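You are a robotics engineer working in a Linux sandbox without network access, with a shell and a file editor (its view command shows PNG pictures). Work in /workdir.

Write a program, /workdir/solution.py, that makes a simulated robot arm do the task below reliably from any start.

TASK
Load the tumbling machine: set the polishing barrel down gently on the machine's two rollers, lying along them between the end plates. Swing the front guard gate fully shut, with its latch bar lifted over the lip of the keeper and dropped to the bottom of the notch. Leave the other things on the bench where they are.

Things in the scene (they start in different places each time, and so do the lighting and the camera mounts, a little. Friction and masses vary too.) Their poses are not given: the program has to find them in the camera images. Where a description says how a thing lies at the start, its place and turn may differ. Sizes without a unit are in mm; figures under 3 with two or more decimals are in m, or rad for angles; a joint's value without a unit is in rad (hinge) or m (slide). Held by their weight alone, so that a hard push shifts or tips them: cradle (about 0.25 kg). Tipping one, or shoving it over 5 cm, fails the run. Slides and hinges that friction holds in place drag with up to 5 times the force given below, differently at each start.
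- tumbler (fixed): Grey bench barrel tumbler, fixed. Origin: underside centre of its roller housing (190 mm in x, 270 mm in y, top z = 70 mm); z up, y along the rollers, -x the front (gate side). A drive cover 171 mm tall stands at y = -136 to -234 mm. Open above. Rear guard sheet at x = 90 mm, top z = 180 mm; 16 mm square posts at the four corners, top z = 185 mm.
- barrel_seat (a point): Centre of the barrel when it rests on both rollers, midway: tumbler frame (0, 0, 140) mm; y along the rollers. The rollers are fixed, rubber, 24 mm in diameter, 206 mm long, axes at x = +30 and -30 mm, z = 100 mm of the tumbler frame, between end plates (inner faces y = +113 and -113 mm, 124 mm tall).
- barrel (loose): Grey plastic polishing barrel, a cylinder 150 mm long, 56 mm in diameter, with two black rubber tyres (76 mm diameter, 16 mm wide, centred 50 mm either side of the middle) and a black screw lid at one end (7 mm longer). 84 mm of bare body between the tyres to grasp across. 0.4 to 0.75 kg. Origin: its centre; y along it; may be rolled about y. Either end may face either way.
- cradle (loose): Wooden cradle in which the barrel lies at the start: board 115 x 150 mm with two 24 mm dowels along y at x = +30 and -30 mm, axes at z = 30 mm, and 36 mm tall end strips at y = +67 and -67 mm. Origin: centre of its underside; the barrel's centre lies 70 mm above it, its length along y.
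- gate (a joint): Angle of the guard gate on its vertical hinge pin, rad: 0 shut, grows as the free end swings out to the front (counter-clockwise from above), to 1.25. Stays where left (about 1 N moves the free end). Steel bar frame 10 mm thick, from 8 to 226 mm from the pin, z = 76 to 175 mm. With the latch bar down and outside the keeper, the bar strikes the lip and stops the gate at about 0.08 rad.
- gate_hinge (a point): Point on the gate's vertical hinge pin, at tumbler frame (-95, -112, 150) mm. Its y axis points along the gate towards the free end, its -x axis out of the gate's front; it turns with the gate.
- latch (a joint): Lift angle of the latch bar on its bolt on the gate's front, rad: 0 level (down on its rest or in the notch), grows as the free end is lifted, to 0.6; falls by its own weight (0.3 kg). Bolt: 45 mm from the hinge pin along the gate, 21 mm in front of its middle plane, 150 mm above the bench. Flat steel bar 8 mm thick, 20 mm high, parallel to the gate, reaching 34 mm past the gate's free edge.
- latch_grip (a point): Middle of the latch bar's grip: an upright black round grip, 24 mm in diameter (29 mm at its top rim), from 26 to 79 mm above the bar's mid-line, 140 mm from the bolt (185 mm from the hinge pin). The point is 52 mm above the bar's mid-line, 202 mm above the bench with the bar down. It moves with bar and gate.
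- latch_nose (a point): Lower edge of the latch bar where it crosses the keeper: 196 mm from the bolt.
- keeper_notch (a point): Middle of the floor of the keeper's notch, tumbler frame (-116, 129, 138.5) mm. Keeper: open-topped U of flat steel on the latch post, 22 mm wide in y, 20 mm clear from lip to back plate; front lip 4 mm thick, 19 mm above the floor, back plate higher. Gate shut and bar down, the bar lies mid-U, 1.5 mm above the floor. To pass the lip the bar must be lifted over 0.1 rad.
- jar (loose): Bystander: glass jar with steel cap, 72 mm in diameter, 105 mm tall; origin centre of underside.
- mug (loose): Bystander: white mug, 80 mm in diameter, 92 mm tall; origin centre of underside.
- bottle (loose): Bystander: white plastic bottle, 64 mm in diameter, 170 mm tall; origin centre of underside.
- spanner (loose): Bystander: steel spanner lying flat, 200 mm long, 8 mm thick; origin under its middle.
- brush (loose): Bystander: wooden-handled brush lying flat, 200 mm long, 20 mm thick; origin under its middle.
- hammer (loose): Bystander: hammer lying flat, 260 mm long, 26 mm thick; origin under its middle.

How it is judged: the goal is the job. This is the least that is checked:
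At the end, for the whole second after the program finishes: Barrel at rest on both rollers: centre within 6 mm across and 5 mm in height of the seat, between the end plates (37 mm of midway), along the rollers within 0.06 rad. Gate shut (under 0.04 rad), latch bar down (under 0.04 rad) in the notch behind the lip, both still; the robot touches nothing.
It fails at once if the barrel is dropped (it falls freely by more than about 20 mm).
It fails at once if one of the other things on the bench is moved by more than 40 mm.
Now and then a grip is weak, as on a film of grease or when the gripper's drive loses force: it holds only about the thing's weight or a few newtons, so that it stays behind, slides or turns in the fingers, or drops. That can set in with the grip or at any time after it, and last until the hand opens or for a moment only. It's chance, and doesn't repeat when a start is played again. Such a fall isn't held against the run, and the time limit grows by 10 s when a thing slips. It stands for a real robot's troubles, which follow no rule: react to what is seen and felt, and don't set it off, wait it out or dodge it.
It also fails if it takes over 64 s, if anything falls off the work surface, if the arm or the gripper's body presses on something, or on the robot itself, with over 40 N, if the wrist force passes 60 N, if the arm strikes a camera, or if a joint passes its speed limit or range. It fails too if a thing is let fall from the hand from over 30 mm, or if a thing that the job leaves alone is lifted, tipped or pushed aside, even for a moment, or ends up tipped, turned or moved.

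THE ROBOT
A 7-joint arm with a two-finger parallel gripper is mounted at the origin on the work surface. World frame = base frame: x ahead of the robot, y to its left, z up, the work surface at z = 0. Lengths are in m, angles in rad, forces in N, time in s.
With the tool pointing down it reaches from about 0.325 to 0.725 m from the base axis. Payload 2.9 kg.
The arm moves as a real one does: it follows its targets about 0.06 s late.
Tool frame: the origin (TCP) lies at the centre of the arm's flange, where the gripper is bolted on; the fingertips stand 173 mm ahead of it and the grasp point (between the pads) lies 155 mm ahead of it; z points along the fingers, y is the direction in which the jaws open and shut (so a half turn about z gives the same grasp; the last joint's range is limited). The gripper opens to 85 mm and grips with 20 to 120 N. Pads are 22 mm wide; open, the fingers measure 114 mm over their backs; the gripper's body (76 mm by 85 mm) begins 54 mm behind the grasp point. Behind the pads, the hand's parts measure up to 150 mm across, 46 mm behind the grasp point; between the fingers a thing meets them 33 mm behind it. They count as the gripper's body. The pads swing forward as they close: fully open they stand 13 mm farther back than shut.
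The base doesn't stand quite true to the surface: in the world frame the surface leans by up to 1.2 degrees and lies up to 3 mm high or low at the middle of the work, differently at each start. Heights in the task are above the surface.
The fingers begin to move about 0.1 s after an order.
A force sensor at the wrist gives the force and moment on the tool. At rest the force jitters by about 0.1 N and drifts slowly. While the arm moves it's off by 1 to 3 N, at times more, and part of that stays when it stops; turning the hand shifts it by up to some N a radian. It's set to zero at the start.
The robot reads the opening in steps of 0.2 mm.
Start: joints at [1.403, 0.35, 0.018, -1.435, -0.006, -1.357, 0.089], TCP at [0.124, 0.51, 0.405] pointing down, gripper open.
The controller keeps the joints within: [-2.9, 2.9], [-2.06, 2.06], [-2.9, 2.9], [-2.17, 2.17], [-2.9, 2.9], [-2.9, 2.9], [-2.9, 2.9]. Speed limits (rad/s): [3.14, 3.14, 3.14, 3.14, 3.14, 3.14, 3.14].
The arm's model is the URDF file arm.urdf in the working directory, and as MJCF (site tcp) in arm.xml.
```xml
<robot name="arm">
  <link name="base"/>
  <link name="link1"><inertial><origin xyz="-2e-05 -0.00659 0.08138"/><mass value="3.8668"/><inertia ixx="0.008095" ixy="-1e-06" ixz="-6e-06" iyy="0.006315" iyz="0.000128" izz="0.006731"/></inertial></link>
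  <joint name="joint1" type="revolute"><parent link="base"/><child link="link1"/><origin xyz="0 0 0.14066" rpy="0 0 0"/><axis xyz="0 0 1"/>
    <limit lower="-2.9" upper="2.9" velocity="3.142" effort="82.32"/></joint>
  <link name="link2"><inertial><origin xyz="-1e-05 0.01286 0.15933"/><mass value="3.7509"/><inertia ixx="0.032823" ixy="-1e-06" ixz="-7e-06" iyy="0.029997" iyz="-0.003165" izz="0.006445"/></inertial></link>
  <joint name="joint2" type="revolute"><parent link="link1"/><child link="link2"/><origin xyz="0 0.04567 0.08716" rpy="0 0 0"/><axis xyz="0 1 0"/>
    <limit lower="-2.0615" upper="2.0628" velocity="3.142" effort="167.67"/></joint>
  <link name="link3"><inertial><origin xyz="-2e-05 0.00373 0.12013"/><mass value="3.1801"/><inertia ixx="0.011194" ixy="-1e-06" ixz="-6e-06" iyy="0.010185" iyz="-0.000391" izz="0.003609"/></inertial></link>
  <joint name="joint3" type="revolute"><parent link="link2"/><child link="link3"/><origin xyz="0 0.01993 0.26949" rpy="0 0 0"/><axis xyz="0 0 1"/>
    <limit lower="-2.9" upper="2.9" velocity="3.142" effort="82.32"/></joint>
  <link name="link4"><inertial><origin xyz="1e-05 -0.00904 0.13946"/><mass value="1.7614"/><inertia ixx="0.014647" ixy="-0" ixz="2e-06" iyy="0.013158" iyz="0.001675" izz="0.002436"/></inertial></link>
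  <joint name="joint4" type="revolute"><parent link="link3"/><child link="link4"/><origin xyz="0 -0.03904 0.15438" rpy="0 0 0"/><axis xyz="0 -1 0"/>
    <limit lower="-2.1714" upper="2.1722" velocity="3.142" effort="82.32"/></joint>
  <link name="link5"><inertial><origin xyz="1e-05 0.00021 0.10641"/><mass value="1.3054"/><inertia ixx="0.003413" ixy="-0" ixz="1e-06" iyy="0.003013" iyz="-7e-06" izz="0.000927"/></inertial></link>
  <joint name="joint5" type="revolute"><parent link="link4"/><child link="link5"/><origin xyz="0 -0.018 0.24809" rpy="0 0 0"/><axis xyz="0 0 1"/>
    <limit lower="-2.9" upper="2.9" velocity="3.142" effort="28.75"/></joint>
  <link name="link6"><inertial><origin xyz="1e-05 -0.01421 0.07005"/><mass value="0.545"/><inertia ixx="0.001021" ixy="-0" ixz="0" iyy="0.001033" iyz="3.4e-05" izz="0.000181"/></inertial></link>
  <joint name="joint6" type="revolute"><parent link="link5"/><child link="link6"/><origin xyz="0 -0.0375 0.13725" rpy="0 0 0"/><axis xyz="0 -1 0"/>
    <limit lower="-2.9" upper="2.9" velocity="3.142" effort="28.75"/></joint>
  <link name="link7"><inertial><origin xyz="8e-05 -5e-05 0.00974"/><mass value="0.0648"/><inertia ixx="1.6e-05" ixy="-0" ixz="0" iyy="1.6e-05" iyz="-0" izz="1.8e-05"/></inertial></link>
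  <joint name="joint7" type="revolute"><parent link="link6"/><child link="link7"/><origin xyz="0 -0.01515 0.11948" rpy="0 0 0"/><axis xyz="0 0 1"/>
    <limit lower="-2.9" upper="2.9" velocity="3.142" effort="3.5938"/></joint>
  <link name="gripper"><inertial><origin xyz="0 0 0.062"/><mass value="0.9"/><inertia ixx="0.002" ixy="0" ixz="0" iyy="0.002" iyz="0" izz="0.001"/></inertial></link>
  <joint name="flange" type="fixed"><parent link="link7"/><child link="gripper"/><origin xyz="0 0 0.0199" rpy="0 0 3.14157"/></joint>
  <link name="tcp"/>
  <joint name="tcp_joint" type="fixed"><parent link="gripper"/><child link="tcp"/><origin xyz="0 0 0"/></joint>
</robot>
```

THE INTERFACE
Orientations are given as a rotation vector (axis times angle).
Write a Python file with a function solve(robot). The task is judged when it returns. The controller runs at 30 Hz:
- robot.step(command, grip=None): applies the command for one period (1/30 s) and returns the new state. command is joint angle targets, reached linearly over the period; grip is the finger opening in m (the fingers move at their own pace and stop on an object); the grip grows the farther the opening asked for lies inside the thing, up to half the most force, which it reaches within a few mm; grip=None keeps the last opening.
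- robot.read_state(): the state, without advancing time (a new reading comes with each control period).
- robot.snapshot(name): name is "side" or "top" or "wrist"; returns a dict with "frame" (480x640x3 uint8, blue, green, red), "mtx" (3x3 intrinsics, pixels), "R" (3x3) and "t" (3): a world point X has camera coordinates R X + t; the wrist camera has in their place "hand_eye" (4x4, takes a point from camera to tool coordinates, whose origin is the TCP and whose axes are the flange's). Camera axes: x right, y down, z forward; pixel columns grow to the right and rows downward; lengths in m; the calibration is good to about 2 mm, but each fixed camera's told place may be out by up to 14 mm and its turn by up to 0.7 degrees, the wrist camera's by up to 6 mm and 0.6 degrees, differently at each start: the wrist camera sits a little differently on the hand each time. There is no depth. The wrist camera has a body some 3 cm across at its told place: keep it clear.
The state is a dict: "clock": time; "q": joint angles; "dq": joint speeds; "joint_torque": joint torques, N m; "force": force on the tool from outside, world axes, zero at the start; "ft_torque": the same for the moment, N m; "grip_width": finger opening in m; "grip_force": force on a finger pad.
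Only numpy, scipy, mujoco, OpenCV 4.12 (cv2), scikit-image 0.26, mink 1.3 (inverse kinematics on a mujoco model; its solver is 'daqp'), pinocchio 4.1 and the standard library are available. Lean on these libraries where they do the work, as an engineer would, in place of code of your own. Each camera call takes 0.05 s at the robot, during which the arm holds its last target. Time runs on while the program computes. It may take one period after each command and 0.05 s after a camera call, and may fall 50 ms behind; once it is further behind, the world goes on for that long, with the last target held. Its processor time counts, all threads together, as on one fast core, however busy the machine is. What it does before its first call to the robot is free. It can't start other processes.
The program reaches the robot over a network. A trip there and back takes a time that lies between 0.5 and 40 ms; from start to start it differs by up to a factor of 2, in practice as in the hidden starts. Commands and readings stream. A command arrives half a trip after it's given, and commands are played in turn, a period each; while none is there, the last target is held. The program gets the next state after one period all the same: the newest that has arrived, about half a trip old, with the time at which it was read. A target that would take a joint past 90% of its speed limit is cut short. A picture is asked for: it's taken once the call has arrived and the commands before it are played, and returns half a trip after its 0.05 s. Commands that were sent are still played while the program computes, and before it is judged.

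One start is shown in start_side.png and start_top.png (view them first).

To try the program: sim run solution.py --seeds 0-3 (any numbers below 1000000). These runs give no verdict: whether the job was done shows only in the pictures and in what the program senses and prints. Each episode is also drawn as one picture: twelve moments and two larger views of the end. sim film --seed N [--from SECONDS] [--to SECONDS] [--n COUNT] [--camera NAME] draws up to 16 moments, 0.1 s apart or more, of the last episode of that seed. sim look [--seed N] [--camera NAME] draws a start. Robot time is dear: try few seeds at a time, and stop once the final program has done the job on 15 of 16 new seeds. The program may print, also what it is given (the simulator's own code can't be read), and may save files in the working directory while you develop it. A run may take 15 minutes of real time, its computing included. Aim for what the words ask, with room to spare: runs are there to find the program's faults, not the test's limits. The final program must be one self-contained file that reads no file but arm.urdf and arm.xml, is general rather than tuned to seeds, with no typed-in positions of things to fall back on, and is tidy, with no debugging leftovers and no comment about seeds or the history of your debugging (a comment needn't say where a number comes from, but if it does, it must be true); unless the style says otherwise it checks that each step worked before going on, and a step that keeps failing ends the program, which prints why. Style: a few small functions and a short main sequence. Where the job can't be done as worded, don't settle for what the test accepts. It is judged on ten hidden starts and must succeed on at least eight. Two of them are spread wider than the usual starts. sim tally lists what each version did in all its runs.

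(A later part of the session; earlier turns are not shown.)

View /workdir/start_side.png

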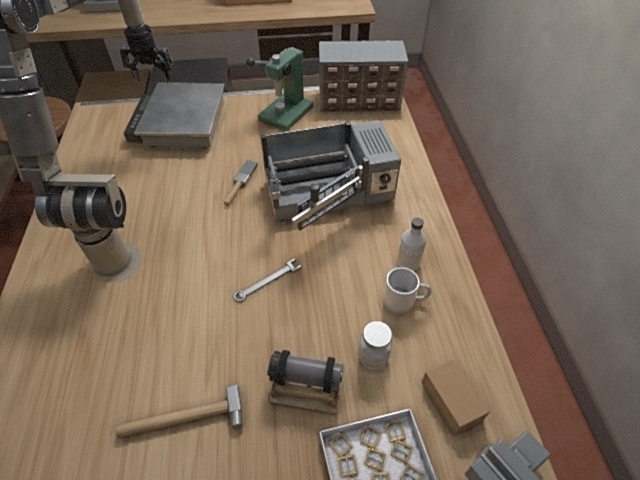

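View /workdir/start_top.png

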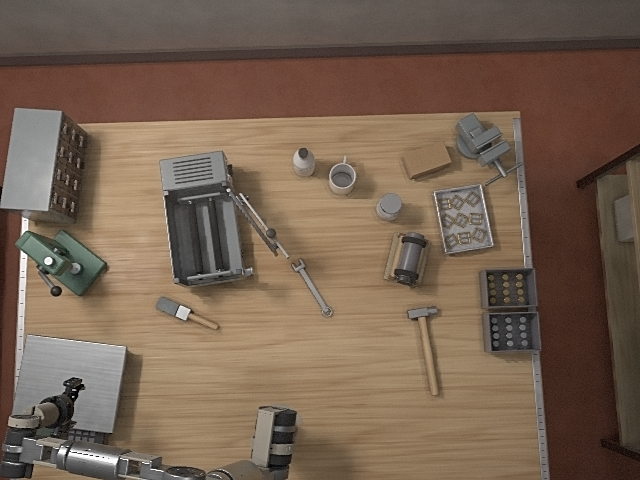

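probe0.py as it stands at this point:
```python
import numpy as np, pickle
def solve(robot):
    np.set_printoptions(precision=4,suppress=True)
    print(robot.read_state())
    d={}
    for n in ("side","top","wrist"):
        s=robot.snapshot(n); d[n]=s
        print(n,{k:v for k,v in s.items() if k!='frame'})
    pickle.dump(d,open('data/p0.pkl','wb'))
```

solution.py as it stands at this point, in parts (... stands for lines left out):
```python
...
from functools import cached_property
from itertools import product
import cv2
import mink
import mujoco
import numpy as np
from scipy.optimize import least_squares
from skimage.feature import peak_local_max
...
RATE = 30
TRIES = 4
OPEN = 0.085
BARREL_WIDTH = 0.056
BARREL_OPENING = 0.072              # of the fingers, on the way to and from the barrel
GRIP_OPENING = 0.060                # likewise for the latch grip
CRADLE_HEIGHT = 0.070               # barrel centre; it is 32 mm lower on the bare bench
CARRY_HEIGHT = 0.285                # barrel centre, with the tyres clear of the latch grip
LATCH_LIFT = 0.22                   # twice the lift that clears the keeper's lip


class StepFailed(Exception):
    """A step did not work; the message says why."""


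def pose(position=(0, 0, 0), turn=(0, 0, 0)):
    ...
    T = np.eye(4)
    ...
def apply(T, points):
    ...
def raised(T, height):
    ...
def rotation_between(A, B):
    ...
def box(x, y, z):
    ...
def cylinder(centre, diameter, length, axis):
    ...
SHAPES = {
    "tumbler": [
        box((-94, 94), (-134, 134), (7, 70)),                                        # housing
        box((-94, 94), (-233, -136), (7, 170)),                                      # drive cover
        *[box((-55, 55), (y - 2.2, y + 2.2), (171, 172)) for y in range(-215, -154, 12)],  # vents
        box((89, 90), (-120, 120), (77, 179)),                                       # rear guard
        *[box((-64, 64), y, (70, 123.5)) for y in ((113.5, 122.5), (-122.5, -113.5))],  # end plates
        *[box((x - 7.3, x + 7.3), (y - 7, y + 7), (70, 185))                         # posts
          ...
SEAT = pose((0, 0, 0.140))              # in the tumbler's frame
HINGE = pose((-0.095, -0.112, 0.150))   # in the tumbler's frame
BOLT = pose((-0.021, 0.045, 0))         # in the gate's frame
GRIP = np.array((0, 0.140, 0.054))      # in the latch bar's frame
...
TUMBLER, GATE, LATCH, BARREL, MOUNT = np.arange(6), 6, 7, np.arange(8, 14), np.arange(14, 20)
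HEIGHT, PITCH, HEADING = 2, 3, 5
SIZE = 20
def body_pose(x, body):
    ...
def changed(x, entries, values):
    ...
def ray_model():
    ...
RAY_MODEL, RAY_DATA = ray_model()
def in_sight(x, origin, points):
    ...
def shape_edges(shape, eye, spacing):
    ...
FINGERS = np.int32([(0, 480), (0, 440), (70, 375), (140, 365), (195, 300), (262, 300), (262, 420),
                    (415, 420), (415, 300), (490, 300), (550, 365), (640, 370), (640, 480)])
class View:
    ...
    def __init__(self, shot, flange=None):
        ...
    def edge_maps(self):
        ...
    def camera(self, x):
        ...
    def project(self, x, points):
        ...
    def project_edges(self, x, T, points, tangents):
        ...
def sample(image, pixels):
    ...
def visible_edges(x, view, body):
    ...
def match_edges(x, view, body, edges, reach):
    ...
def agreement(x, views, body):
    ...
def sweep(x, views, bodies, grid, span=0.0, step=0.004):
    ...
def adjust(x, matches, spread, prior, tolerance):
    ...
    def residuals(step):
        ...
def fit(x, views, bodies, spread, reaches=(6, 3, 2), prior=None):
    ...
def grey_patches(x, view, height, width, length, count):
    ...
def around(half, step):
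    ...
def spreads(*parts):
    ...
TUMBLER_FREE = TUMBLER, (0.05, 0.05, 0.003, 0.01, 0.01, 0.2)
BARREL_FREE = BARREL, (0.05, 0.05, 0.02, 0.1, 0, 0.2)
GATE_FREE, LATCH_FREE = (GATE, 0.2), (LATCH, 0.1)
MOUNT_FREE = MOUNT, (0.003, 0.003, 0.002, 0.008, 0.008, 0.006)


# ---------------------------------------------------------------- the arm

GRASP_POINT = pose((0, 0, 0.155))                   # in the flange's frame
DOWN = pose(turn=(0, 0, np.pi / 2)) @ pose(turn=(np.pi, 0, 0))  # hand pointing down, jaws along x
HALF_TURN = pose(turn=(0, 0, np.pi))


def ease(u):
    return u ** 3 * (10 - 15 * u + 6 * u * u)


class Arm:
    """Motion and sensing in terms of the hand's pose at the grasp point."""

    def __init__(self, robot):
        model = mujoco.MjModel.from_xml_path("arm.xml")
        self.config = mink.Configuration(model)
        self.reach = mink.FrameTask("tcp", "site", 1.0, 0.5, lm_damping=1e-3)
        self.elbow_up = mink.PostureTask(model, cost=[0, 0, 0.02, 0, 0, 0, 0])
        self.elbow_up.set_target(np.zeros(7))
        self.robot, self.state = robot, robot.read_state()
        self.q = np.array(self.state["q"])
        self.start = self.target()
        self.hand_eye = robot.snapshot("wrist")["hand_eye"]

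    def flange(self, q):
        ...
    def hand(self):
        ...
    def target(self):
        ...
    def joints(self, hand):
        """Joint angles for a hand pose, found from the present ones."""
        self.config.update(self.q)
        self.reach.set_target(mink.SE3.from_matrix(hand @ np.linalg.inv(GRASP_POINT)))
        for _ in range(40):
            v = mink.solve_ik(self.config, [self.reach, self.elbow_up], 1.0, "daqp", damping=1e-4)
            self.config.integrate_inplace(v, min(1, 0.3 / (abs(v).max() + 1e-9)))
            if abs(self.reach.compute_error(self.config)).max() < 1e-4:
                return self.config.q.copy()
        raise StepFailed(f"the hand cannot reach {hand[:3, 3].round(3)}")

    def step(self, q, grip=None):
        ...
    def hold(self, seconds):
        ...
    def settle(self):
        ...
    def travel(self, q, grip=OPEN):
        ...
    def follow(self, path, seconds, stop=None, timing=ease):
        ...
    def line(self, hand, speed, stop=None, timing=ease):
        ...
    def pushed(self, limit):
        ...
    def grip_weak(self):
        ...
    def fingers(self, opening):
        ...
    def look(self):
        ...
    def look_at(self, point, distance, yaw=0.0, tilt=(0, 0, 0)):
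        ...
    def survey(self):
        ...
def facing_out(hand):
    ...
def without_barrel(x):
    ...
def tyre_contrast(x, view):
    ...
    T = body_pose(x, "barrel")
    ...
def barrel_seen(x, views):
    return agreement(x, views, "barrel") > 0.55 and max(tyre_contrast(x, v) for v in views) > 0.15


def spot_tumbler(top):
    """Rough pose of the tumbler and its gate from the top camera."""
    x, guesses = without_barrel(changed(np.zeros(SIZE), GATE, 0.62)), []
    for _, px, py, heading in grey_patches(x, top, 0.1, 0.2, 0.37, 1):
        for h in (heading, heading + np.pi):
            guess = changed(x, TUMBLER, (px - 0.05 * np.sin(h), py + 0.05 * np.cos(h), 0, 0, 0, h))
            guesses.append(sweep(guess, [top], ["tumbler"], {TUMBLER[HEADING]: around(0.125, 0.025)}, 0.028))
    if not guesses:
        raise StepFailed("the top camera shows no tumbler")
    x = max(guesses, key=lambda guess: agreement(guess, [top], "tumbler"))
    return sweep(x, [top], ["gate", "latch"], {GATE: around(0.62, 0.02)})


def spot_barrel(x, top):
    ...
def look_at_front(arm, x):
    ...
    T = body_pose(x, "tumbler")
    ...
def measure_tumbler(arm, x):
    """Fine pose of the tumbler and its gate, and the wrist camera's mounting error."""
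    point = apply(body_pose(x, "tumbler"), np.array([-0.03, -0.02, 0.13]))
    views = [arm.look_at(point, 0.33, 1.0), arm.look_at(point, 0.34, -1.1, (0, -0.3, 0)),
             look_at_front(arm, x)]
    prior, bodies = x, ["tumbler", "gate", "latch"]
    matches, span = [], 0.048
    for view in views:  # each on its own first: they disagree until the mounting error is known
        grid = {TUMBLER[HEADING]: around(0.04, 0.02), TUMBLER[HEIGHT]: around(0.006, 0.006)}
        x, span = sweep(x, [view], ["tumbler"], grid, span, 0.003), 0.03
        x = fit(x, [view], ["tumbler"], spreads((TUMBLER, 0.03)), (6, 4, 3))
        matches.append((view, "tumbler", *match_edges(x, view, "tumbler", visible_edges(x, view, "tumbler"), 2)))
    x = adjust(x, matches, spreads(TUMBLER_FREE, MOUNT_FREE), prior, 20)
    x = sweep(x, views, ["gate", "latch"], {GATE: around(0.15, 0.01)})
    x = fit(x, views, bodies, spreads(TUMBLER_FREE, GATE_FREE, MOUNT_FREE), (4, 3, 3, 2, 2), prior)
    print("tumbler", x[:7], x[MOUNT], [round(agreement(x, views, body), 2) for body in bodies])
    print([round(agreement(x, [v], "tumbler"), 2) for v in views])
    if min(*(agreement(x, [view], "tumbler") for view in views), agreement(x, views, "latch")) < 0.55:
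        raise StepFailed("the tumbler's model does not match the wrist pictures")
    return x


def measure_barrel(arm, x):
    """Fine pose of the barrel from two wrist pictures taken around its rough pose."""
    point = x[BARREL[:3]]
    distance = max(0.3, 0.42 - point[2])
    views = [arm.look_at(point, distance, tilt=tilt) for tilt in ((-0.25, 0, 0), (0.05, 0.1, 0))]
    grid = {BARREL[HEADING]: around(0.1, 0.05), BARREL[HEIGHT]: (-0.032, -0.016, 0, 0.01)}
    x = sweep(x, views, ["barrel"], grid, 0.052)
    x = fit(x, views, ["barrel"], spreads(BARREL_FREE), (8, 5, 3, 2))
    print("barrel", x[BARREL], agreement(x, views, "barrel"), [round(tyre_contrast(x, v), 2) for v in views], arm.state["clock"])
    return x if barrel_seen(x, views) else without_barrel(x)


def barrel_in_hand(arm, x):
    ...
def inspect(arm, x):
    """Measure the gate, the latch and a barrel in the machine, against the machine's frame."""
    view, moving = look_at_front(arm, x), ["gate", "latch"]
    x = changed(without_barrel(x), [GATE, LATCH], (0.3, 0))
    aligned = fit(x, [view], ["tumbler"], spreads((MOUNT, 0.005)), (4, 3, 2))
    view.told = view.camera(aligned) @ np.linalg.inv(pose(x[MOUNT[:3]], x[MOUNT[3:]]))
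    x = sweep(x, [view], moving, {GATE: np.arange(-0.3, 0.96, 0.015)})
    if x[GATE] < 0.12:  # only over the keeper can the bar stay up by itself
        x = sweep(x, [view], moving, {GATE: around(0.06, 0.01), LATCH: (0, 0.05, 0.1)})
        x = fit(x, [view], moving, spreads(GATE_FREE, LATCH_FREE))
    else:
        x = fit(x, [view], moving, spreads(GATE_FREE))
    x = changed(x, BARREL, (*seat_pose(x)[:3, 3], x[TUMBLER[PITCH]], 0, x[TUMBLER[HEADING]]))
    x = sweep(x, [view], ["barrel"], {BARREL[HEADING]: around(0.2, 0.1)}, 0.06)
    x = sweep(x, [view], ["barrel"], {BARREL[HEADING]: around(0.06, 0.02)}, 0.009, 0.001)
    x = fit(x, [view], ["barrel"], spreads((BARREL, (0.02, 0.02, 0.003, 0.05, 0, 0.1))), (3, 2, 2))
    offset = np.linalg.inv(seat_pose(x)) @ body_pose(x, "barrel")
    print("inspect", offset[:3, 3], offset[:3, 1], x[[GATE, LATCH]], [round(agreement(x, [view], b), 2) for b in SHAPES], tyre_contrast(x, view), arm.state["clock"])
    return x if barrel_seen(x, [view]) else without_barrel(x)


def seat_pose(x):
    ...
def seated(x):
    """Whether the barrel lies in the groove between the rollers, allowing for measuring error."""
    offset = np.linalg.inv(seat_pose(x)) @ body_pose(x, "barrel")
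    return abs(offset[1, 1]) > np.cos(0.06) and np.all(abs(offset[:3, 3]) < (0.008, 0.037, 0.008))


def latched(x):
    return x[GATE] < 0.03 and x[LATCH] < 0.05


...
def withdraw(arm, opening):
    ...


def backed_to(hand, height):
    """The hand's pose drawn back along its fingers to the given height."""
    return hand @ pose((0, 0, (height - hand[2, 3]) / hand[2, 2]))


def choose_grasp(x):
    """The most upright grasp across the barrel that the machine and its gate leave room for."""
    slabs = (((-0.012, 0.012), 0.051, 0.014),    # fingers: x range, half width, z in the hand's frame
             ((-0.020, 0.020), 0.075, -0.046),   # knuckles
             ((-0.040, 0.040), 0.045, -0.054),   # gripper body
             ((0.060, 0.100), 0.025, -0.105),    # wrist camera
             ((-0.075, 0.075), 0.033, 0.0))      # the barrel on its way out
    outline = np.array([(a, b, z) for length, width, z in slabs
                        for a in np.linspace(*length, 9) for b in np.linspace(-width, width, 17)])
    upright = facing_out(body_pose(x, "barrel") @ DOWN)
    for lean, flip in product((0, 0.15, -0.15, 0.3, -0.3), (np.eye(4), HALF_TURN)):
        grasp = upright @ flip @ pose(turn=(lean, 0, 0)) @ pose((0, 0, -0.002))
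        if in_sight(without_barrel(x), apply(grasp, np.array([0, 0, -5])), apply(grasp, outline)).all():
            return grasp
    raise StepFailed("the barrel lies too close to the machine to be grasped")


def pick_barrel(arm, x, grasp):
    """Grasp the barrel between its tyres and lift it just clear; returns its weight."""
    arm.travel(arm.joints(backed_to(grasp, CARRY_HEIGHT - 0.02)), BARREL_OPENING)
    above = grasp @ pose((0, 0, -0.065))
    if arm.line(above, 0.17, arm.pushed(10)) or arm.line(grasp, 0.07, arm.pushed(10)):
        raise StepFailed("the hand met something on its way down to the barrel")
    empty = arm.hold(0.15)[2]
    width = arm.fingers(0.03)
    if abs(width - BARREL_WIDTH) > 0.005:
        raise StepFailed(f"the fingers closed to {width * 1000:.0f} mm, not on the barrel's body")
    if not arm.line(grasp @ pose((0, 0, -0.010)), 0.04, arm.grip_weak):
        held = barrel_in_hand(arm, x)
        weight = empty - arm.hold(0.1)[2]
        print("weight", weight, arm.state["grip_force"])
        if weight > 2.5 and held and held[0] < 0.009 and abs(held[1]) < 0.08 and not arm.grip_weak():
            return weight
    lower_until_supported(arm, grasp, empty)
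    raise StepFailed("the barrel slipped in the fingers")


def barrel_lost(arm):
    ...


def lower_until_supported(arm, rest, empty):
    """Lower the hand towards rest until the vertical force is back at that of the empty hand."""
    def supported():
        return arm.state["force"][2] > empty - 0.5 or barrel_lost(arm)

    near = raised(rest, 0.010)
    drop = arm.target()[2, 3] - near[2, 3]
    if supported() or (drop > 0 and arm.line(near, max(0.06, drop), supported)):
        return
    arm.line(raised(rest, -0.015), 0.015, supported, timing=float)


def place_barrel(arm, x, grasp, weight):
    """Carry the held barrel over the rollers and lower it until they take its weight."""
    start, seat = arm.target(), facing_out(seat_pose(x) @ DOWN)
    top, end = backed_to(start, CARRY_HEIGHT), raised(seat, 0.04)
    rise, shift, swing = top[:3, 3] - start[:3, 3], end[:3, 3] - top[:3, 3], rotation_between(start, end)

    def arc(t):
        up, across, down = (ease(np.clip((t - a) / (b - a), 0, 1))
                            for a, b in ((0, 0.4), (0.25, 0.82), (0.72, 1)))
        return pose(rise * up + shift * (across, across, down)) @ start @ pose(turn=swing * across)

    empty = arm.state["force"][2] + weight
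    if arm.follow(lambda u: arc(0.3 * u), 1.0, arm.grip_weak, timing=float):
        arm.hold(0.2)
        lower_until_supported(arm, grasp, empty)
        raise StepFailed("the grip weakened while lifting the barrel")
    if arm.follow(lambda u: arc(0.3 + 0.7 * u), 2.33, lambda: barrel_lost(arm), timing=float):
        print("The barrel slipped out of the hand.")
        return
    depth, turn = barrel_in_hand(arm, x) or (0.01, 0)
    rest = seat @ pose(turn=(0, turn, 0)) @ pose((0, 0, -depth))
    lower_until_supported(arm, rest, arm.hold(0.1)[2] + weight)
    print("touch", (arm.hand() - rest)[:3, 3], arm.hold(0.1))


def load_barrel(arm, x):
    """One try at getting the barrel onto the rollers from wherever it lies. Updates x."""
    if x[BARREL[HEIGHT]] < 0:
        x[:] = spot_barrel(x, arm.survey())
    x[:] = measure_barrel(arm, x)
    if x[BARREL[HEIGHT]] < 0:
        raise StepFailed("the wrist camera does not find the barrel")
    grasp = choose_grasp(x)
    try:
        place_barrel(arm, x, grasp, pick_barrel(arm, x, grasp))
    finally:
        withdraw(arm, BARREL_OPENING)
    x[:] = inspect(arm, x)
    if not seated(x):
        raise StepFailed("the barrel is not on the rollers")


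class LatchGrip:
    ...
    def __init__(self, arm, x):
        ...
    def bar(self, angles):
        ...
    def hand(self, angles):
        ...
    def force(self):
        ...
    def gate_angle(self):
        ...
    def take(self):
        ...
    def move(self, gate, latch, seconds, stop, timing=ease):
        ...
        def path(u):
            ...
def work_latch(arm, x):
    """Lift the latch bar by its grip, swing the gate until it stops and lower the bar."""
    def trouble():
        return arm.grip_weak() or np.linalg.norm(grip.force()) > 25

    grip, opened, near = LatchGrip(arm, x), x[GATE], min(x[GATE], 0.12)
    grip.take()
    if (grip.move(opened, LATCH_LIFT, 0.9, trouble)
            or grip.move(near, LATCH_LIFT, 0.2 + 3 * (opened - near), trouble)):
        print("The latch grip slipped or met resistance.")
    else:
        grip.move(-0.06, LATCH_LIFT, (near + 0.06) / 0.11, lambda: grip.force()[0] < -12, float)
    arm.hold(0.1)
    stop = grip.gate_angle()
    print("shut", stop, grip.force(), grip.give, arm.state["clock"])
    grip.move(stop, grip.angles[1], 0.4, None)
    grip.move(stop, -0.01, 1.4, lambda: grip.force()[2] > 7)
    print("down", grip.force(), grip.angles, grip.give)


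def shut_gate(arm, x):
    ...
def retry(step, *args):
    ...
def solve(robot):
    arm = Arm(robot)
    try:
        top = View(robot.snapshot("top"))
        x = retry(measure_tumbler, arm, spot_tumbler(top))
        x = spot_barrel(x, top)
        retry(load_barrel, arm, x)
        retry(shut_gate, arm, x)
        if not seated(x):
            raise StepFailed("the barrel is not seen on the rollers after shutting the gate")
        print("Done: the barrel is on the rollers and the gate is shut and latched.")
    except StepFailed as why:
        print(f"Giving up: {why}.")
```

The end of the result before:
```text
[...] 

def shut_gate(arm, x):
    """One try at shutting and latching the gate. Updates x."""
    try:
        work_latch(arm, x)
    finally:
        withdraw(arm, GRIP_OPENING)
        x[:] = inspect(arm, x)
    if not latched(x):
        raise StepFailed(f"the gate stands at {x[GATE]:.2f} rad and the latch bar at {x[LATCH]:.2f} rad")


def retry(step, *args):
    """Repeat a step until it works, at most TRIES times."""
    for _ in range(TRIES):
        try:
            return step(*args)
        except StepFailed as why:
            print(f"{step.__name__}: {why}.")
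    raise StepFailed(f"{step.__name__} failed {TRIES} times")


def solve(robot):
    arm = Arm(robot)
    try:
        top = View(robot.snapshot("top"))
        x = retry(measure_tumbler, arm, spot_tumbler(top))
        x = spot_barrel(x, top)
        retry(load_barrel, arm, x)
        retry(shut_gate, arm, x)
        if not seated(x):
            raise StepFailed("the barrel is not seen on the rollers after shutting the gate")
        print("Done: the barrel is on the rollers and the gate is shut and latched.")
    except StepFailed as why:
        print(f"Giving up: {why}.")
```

```bash
cd /workdir; python - <<'E'
import re
s=open('solution.py').read()
def rep(a,b):
    global s
    assert s.count(a)==1,a
    s=s.replace(a,b)
rep('''        self.config = mink.Configuration(model)
''','''        model.jnt_range[3, 1] = -0.25  # keeps the elbow bent the same way
        self.config = mink.Configuration(model)
        self.limits = [mink.ConfigurationLimit(model, min_distance_from_limits=0.04)]
''')
rep('"""Joint angles for a hand pose, found from the present ones."""','"""Joint angles that come closest to a hand pose, found from the present ones."""')
rep('''        for _ in range(40):
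            v = mink.solve_ik(self.config, [self.reach, self.elbow_up], 1.0, "daqp", damping=1e-4)
''','''        for _ in range(25):
            v = mink.solve_ik(self.config, [self.reach, self.elbow_up], 1.0, "daqp", damping=1e-4,
                              limits=self.limits)
''')
rep('''            if abs(self.reach.compute_error(self.config)).max() < 1e-4:
                return self.config.q.copy()
        raise StepFailed(f"the hand cannot reach {hand[:3, 3].round(3)}")
''','''            if abs(v).max() < 1e-3:
                break
        return self.config.q.copy()

    def can_reach(self, hand):
        return abs(self.flange(self.joints(hand)) @ GRASP_POINT - hand).max() < 0.003
''')
rep("def choose_grasp(x):","def choose_grasp(arm, x):")
rep('"""The most upright grasp across the barrel that the machine and its gate leave room for."""','"""The most upright grasp across the barrel that is within reach and clear of the machine."""')
rep('''        if in_sight(without_barrel(x), apply(grasp, np.array([0, 0, -5])), apply(grasp, outline)).all():
            return grasp
    raise StepFailed("the barrel lies too close to the machine to be grasped")''','''        far_behind = apply(grasp, np.array([0, 0, -5]))
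        if in_sight(without_barrel(x), far_behind, apply(grasp, outline)).all() and arm.can_reach(grasp):
            return grasp
    raise StepFailed("the barrel lies out of reach or too close to the machine to be grasped")''')
rep("    grasp = choose_grasp(x)\n",'''    if not arm.can_reach(facing_out(seat_pose(x) @ DOWN)):
        raise StepFailed("the rollers are out of reach")
    grasp = choose_grasp(arm, x)
''')
a=s.index("    near = raised(rest, 0.010)");b=s.index("def place_barrel")
s=s[:a]+'''    for height, timing in ((0.010, ease), (-0.015, float)):
        goal = raised(rest, height)
        while (drop := arm.target()[2, 3] - goal[2, 3]) > 0.001:
            speed = max(0.06, drop) if timing is ease else 0.015
            if not (supported() or arm.line(goal, speed, supported, timing)):
                break
            arm.hold(0.1)  # motion upsets the force reading, so confirm it at rest
            if supported():
                return


'''+s[b:]
rep('''    if arm.follow(lambda u: arc(0.3 + 0.7 * u)''','''    if arm.follow(lambda u: arc(0.3 + 0.7 * u)''')
rep("lambda: grip.force()[2] > 7)","lambda: grip.force()[2] > 7 or np.linalg.norm(grip.force()) > 25)")
rep('> 0.55 and max(tyre_contrast(x, v) for v in views) > 0.15','> 0.62 and max(tyre_contrast(x, v) for v in views) > 0.2')
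rep("x[GATE] < 0.03 and","x[GATE] < 0.02 and")
s=re.sub(r'\n *print\(("(spot|tumbler|barrel|held|inspect|weight|touch|shut|down)"|\[round).*','',s)
rep('''    offset = np.linalg.inv(seat_pose(x)) @ body_pose(x, "barrel")
    return x if barrel_seen''','''    return x if barrel_seen''')
rep('''        print("Done: the barrel is on the rollers and the gate is shut and latched.")''','''        miss = 1000 * apply(np.linalg.inv(seat_pose(x)), x[BARREL[:3]])
        print(f"Done: barrel {miss.round(1)} mm from its seat, gate {x[GATE]:.3f} rad, "
              f"latch bar {x[LATCH]:.3f} rad.")''')
rep('''    arm.hold(0.1)
    stop = grip.gate_angle()
    grip.move(stop, grip.angles[1], 0.4, None)''','''    arm.hold(0.1)
    stop = grip.gate_angle()
    grip.move(stop, grip.angles[1], 0.4, None)  # eases off the push''')
rep('''        grip.move(-0.06, LATCH_LIFT,''','''        # Aim past shut: the gate's stop, or the lip if the bar has slipped, ends this slow push.
        grip.move(-0.06, LATCH_LIFT,''')
rep('''        matches.append((view, "tumbler", *match_edges(x, view, "tumbler", visible_edges(x, view, "tumbler"), 2)))''','''        edges = visible_edges(x, view, "tumbler")
        matches.append((view, "tumbler", *match_edges(x, view, "tumbler", edges, 2)))''')
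rep('''            guesses.append(sweep(guess, [top], ["tumbler"], {TUMBLER[HEADING]: around(0.125, 0.025)}, 0.028))''','''            grid = {TUMBLER[HEADING]: around(0.125, 0.025)}
            guesses.append(sweep(guess, [top], ["tumbler"], grid, 0.028))''')
rep('''    x, guesses = without_barrel(changed(np.zeros(SIZE), GATE, 0.62)), []''','''    half_swing = GATE_RANGE / 2
    x, guesses = without_barrel(changed(np.zeros(SIZE), GATE, half_swing)), []''')
rep("{GATE: around(0.62, 0.02)}","{GATE: around(half_swing, 0.02)}")
rep("np.arange(-0.3, 0.96, 0.015)","np.arange(0, GATE_RANGE, 0.015) - x[GATE]")
rep("LATCH_LIFT = 0.22 ","GATE_RANGE = 1.25\nLATCH_LIFT = 0.22 ")
rep('''GRASP_POINT = pose((0, 0, 0.155))                   # in the flange's frame''','''GRASP_POINT = pose((0, 0, 0.155))                               # in the flange's frame''')
rep('''def ease(u):
''','''def ease(u):
    """Minimum-jerk timing; moves given `float` as their timing go at constant speed."""
''')
open('solution.py','w').write(s)
E
grep -n "print\|clock" solution.py; awk 'length>110' solution.py; sed -n 1,35p solution.py
cat > t9.py <<'E'
from solution import *
import pickle,itertools
np.set_printoptions(precision=2,suppress=True,linewidth=200)
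shot=pickle.load(open('data/p0.pkl','rb'))
class R:
    def __init__(s): s.q=np.array([1.403,.35,.018,-1.435,-.006,-1.357,.089]);s.v=0;s.Q=[]
    def read_state(s): return dict(q=s.q,dq=np.zeros(7),force=np.zeros(3),grip_width=s.w,grip_force=60)
    w=.055
    def snapshot(s,n): return shot[n]
    def step(s,q,g=None): s.v=max(s.v,abs(q-s.q).max()*30);s.q=q;s.Q.append(q);return s.read_state()
import solution as S
S.barrel_in_hand=lambda a,x:(0.002,0)
rng=np.random.default_rng(0)
for i in range(24):
    x=np.zeros(20);x[:7]=[rng.choice([.52,.69]),rng.choice([.09,.27]),0,0,0,np.pi/2+rng.choice([-.5,.5]),rng.choice([.3,1.2])]
    x[BARREL]=[rng.choice([.31,.55]),rng.choice([-.27,-.47]),.07,0,0,np.pi/2+rng.uniform(-1.4,1.4)]
    r=R();a=Arm(r);err=[0];J=a.joints
    def j(h):
        q=J(h);err.append(np.linalg.norm((a.flange(q)@GRASP_POINT-h)[:3,3]));return q
    a.joints=j
    p=apply(body_pose(x,"tumbler"),np.array([-.03,-.02,.13]));a.look_at(p,.33,1.);a.look_at(p,.34,-1.1,(0,-.3,0));look_at_front(a,x)
    for t in((-.25,0,0),(.05,.1,0)):a.look_at(x[BARREL[:3]],.35,tilt=t)
    ev=max(err);zmin=min((a.flange(q)@[0,0,.173,1])[2] for q in r.Q[30:]);err[:]=[0]
    try:
        g=choose_grasp(a,x);a.travel(a.joints(backed_to(g,.265)));a.line(g,.1);place_barrel(a,x,g,5);withdraw(a,.07);e1=max(err);look_at_front(a,x);err[:]=[0]
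        r.w=.027;work_latch(a,x);withdraw(a,.06)
        print(x[[0,1,5,6,8,9,13]],'view err %.3f tip z %.3f | err %.4f %.4f v %.2f'%(ev,zmin,e1,max(err),r.v),abs(np.array(r.Q)).max(0))
    except StepFailed as w: print(x[[0,1,5,6,8,9,13]],w)
E
OMP_NUM_THREADS=1 python t9.py
```

```text
718:        print("The barrel slipped out of the hand.")
802:        print("The latch grip slipped or met resistance.")
829:            print(f"{step.__name__}: {why}.")
844:        print(f"Done: barrel {miss.round(1)} mm from its seat, gate {x[GATE]:.3f} rad, "
847:        print(f"Giving up: {why}.")
"""Load the barrel tumbler: set the barrel on the rollers, then shut and latch the guard gate.

Poses come from fitting an edge model of the machine and the barrel to the pictures: roughly in
the top camera, then finely in several wrist views, which also give the wrist camera's mounting
error. Every move that ends in contact is guarded by the wrist force.
"""
from functools import cached_property
from itertools import product

import cv2
import mink
import mujoco
import numpy as np
from scipy.optimize import least_squares
from skimage.feature import peak_local_max

cv2.setNumThreads(1)

RATE = 30
TRIES = 4
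OPEN = 0.085
BARREL_WIDTH = 0.056
BARREL_OPENING = 0.072              # of the fingers, on the way to and from the barrel
GRIP_OPENING = 0.060                # likewise for the latch grip
CRADLE_HEIGHT = 0.070               # barrel centre; it is 32 mm lower on the bare bench
CARRY_HEIGHT = 0.285                # barrel centre, with the tyres clear of the latch grip
GATE_RANGE = 1.25
LATCH_LIFT = 0.22                   # twice the lift that clears the keeper's lip


class StepFailed(Exception):
    """A step did not work; the message says why."""


def pose(position=(0, 0, 0), turn=(0, 0, 0)):
[ 0.69  0.27  2.07  0.3   0.31 -0.27  0.22] view err 0.047 tip z 0.272 | err 0.0101 0.0246 v 3.23 [1.4  1.07 1.34 2.02 0.82 2.17 1.24]
[ 0.52  0.27  2.07  1.2   0.55 -0.47  2.21] view err 0.010 tip z 0.270 | err 0.0000 0.0000 v 1.95 [1.4  0.97 0.44 1.57 0.46 2.01 1.55]
[ 0.69  0.27  2.07  1.2   0.31 -0.47  0.18] view err 0.047 tip z 0.272 | err 0.0101 0.1169 v 29.52 [1.4  1.18 1.53 1.55 1.61 2.17 1.51]
[ 0.52  0.27  2.07  0.3   0.55 -0.47  0.66] view err 0.010 tip z 0.270 | err 0.0000 0.0000 v 1.95 [1.4  0.97 0.44 1.57 0.46 2.01 1.29]
[ 0.52  0.27  1.07  1.2   0.31 -0.27  1.35] view err 0.000 tip z 0.265 | err 0.0000 0.0000 v 1.93 [1.4  0.58 0.02 2.02 0.45 1.61 1.31]
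[ 0.52  0.09  1.07  0.3   0.31 -0.47  1.98] view err 0.000 tip z 0.271 | err 0.0000 0.0000 v 2.20 [1.4  0.6  0.02 1.9  0.5  1.63 1.34]
[ 0.52  0.27  2.07  0.3   0.31 -0.47  2.92] view err 0.000 tip z 0.271 | err 0.0000 0.0000 v 1.95 [1.4  0.6  0.02 1.65 0.46 1.89 1.29]
[ 0.52  0.27  2.07  1.2   0.55 -0.47  1.26] view err 0.010 tip z 0.270 | err 0.0000 0.0000 v 1.95 [1.4  0.97 0.44 1.57 0.46 2.01 1.55]
[ 0.69  0.09  2.07  1.2   0.55 -0.47  1.04] view err 0.065 tip z 0.249 | err 0.0000 0.1123 v 36.46 [1.4  1.18 1.64 1.43 1.56 2.3  1.71]
[ 0.52  0.09  2.07  1.2   0.31 -0.47  1.17] view err 0.000 tip z 0.272 | err 0.0000 0.0000 v 1.94 [1.4  0.94 0.02 1.7  0.4  2.06 1.81]
[ 0.69  0.27  1.07  0.3   0.55 -0.47  1.12] view err 0.011 tip z 0.270 | err 0.0101 0.0000 v 2.72 [1.4  1.04 0.44 1.43 0.45 2.01 1.25]
[ 0.69  0.09  1.07  1.2   0.31 -0.27  1.92] view err 0.000 tip z 0.268 | err 0.0000 0.0000 v 1.92 [1.4  0.85 0.02 2.02 0.49 1.87 1.26]
[ 0.52  0.09  1.07  1.2   0.31 -0.47  0.84] view err 0.000 tip z 0.271 | err 0.0000 0.0000 v 1.95 [1.4  0.6  0.02 1.87 0.5  1.63 1.34]
[ 0.69  0.27  1.07  0.3   0.55 -0.27  0.59] view err 0.011 tip z 0.266 | err 0.0101 0.0000 v 2.37 [1.4  1.04 0.44 1.43 0.45 1.97 1.25]
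[ 0.69  0.09  2.07  1.2   0.55 -0.27  0.32] view err 0.065 tip z 0.271 | err 0.0000 0.1123 v 36.46 [1.4  1.18 1.64 1.43 1.57 2.3  1.71]
[ 0.69  0.09  2.07  0.3   0.55 -0.27  1.8 ] view err 0.065 tip z 0.271 | err 0.0000 0.0155 v 2.65 [1.4  1.07 1.64 1.43 0.89 2.3  1.25]
[ 0.69  0.09  2.07  1.2   0.55 -0.27  2.81] view err 0.065 tip z 0.271 | err 0.0000 0.1123 v 36.46 [1.4  1.18 1.64 1.43 1.56 2.3  1.71]
[ 0.52  0.09  2.07  0.3   0.55 -0.47  2.77] view err 0.010 tip z 0.270 | err 0.0000 0.0000 v 1.94 [1.4  0.97 0.44 1.7  0.4  2.06 1.32]
[ 0.52  0.09  1.07  1.2   0.31 -0.27  1.36] view err 0.000 tip z 0.265 | err 0.0000 0.0000 v 1.95 [1.4  0.46 0.02 2.02 0.5  1.56 1.34]
[ 0.69  0.27  1.07  1.2   0.55 -0.47  1.46] view err 0.011 tip z 0.270 | err 0.0101 0.0000 v 2.72 [1.4  1.04 0.44 1.43 0.45 2.01 1.25]
[ 0.69  0.27  1.07  0.3   0.31 -0.47  2.37] view err 0.011 tip z 0.264 | err 0.0101 0.0000 v 3.20 [1.4  1.04 0.44 1.55 0.45 1.97 1.43]
[ 0.52  0.09  1.07  1.2   0.55 -0.47  2.78] view err 0.010 tip z 0.270 | err 0.0000 0.0000 v 1.95 [1.4  0.97 0.44 1.87 0.5  2.01 1.34]
[ 0.52  0.09  1.07  1.2   0.55 -0.47  2.88] view err 0.010 tip z 0.270 | err 0.0000 0.0000 v 1.95 [1.4  0.97 0.44 1.87 0.5  2.01 1.34]
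[ 0.69  0.09  1.07  1.2   0.31 -0.47  2.85] view err 0.000 tip z 0.265 | err 0.0000 0.0000 v 1.92 [1.4  0.85 0.02 1.55 0.49 1.87 1.26]
```

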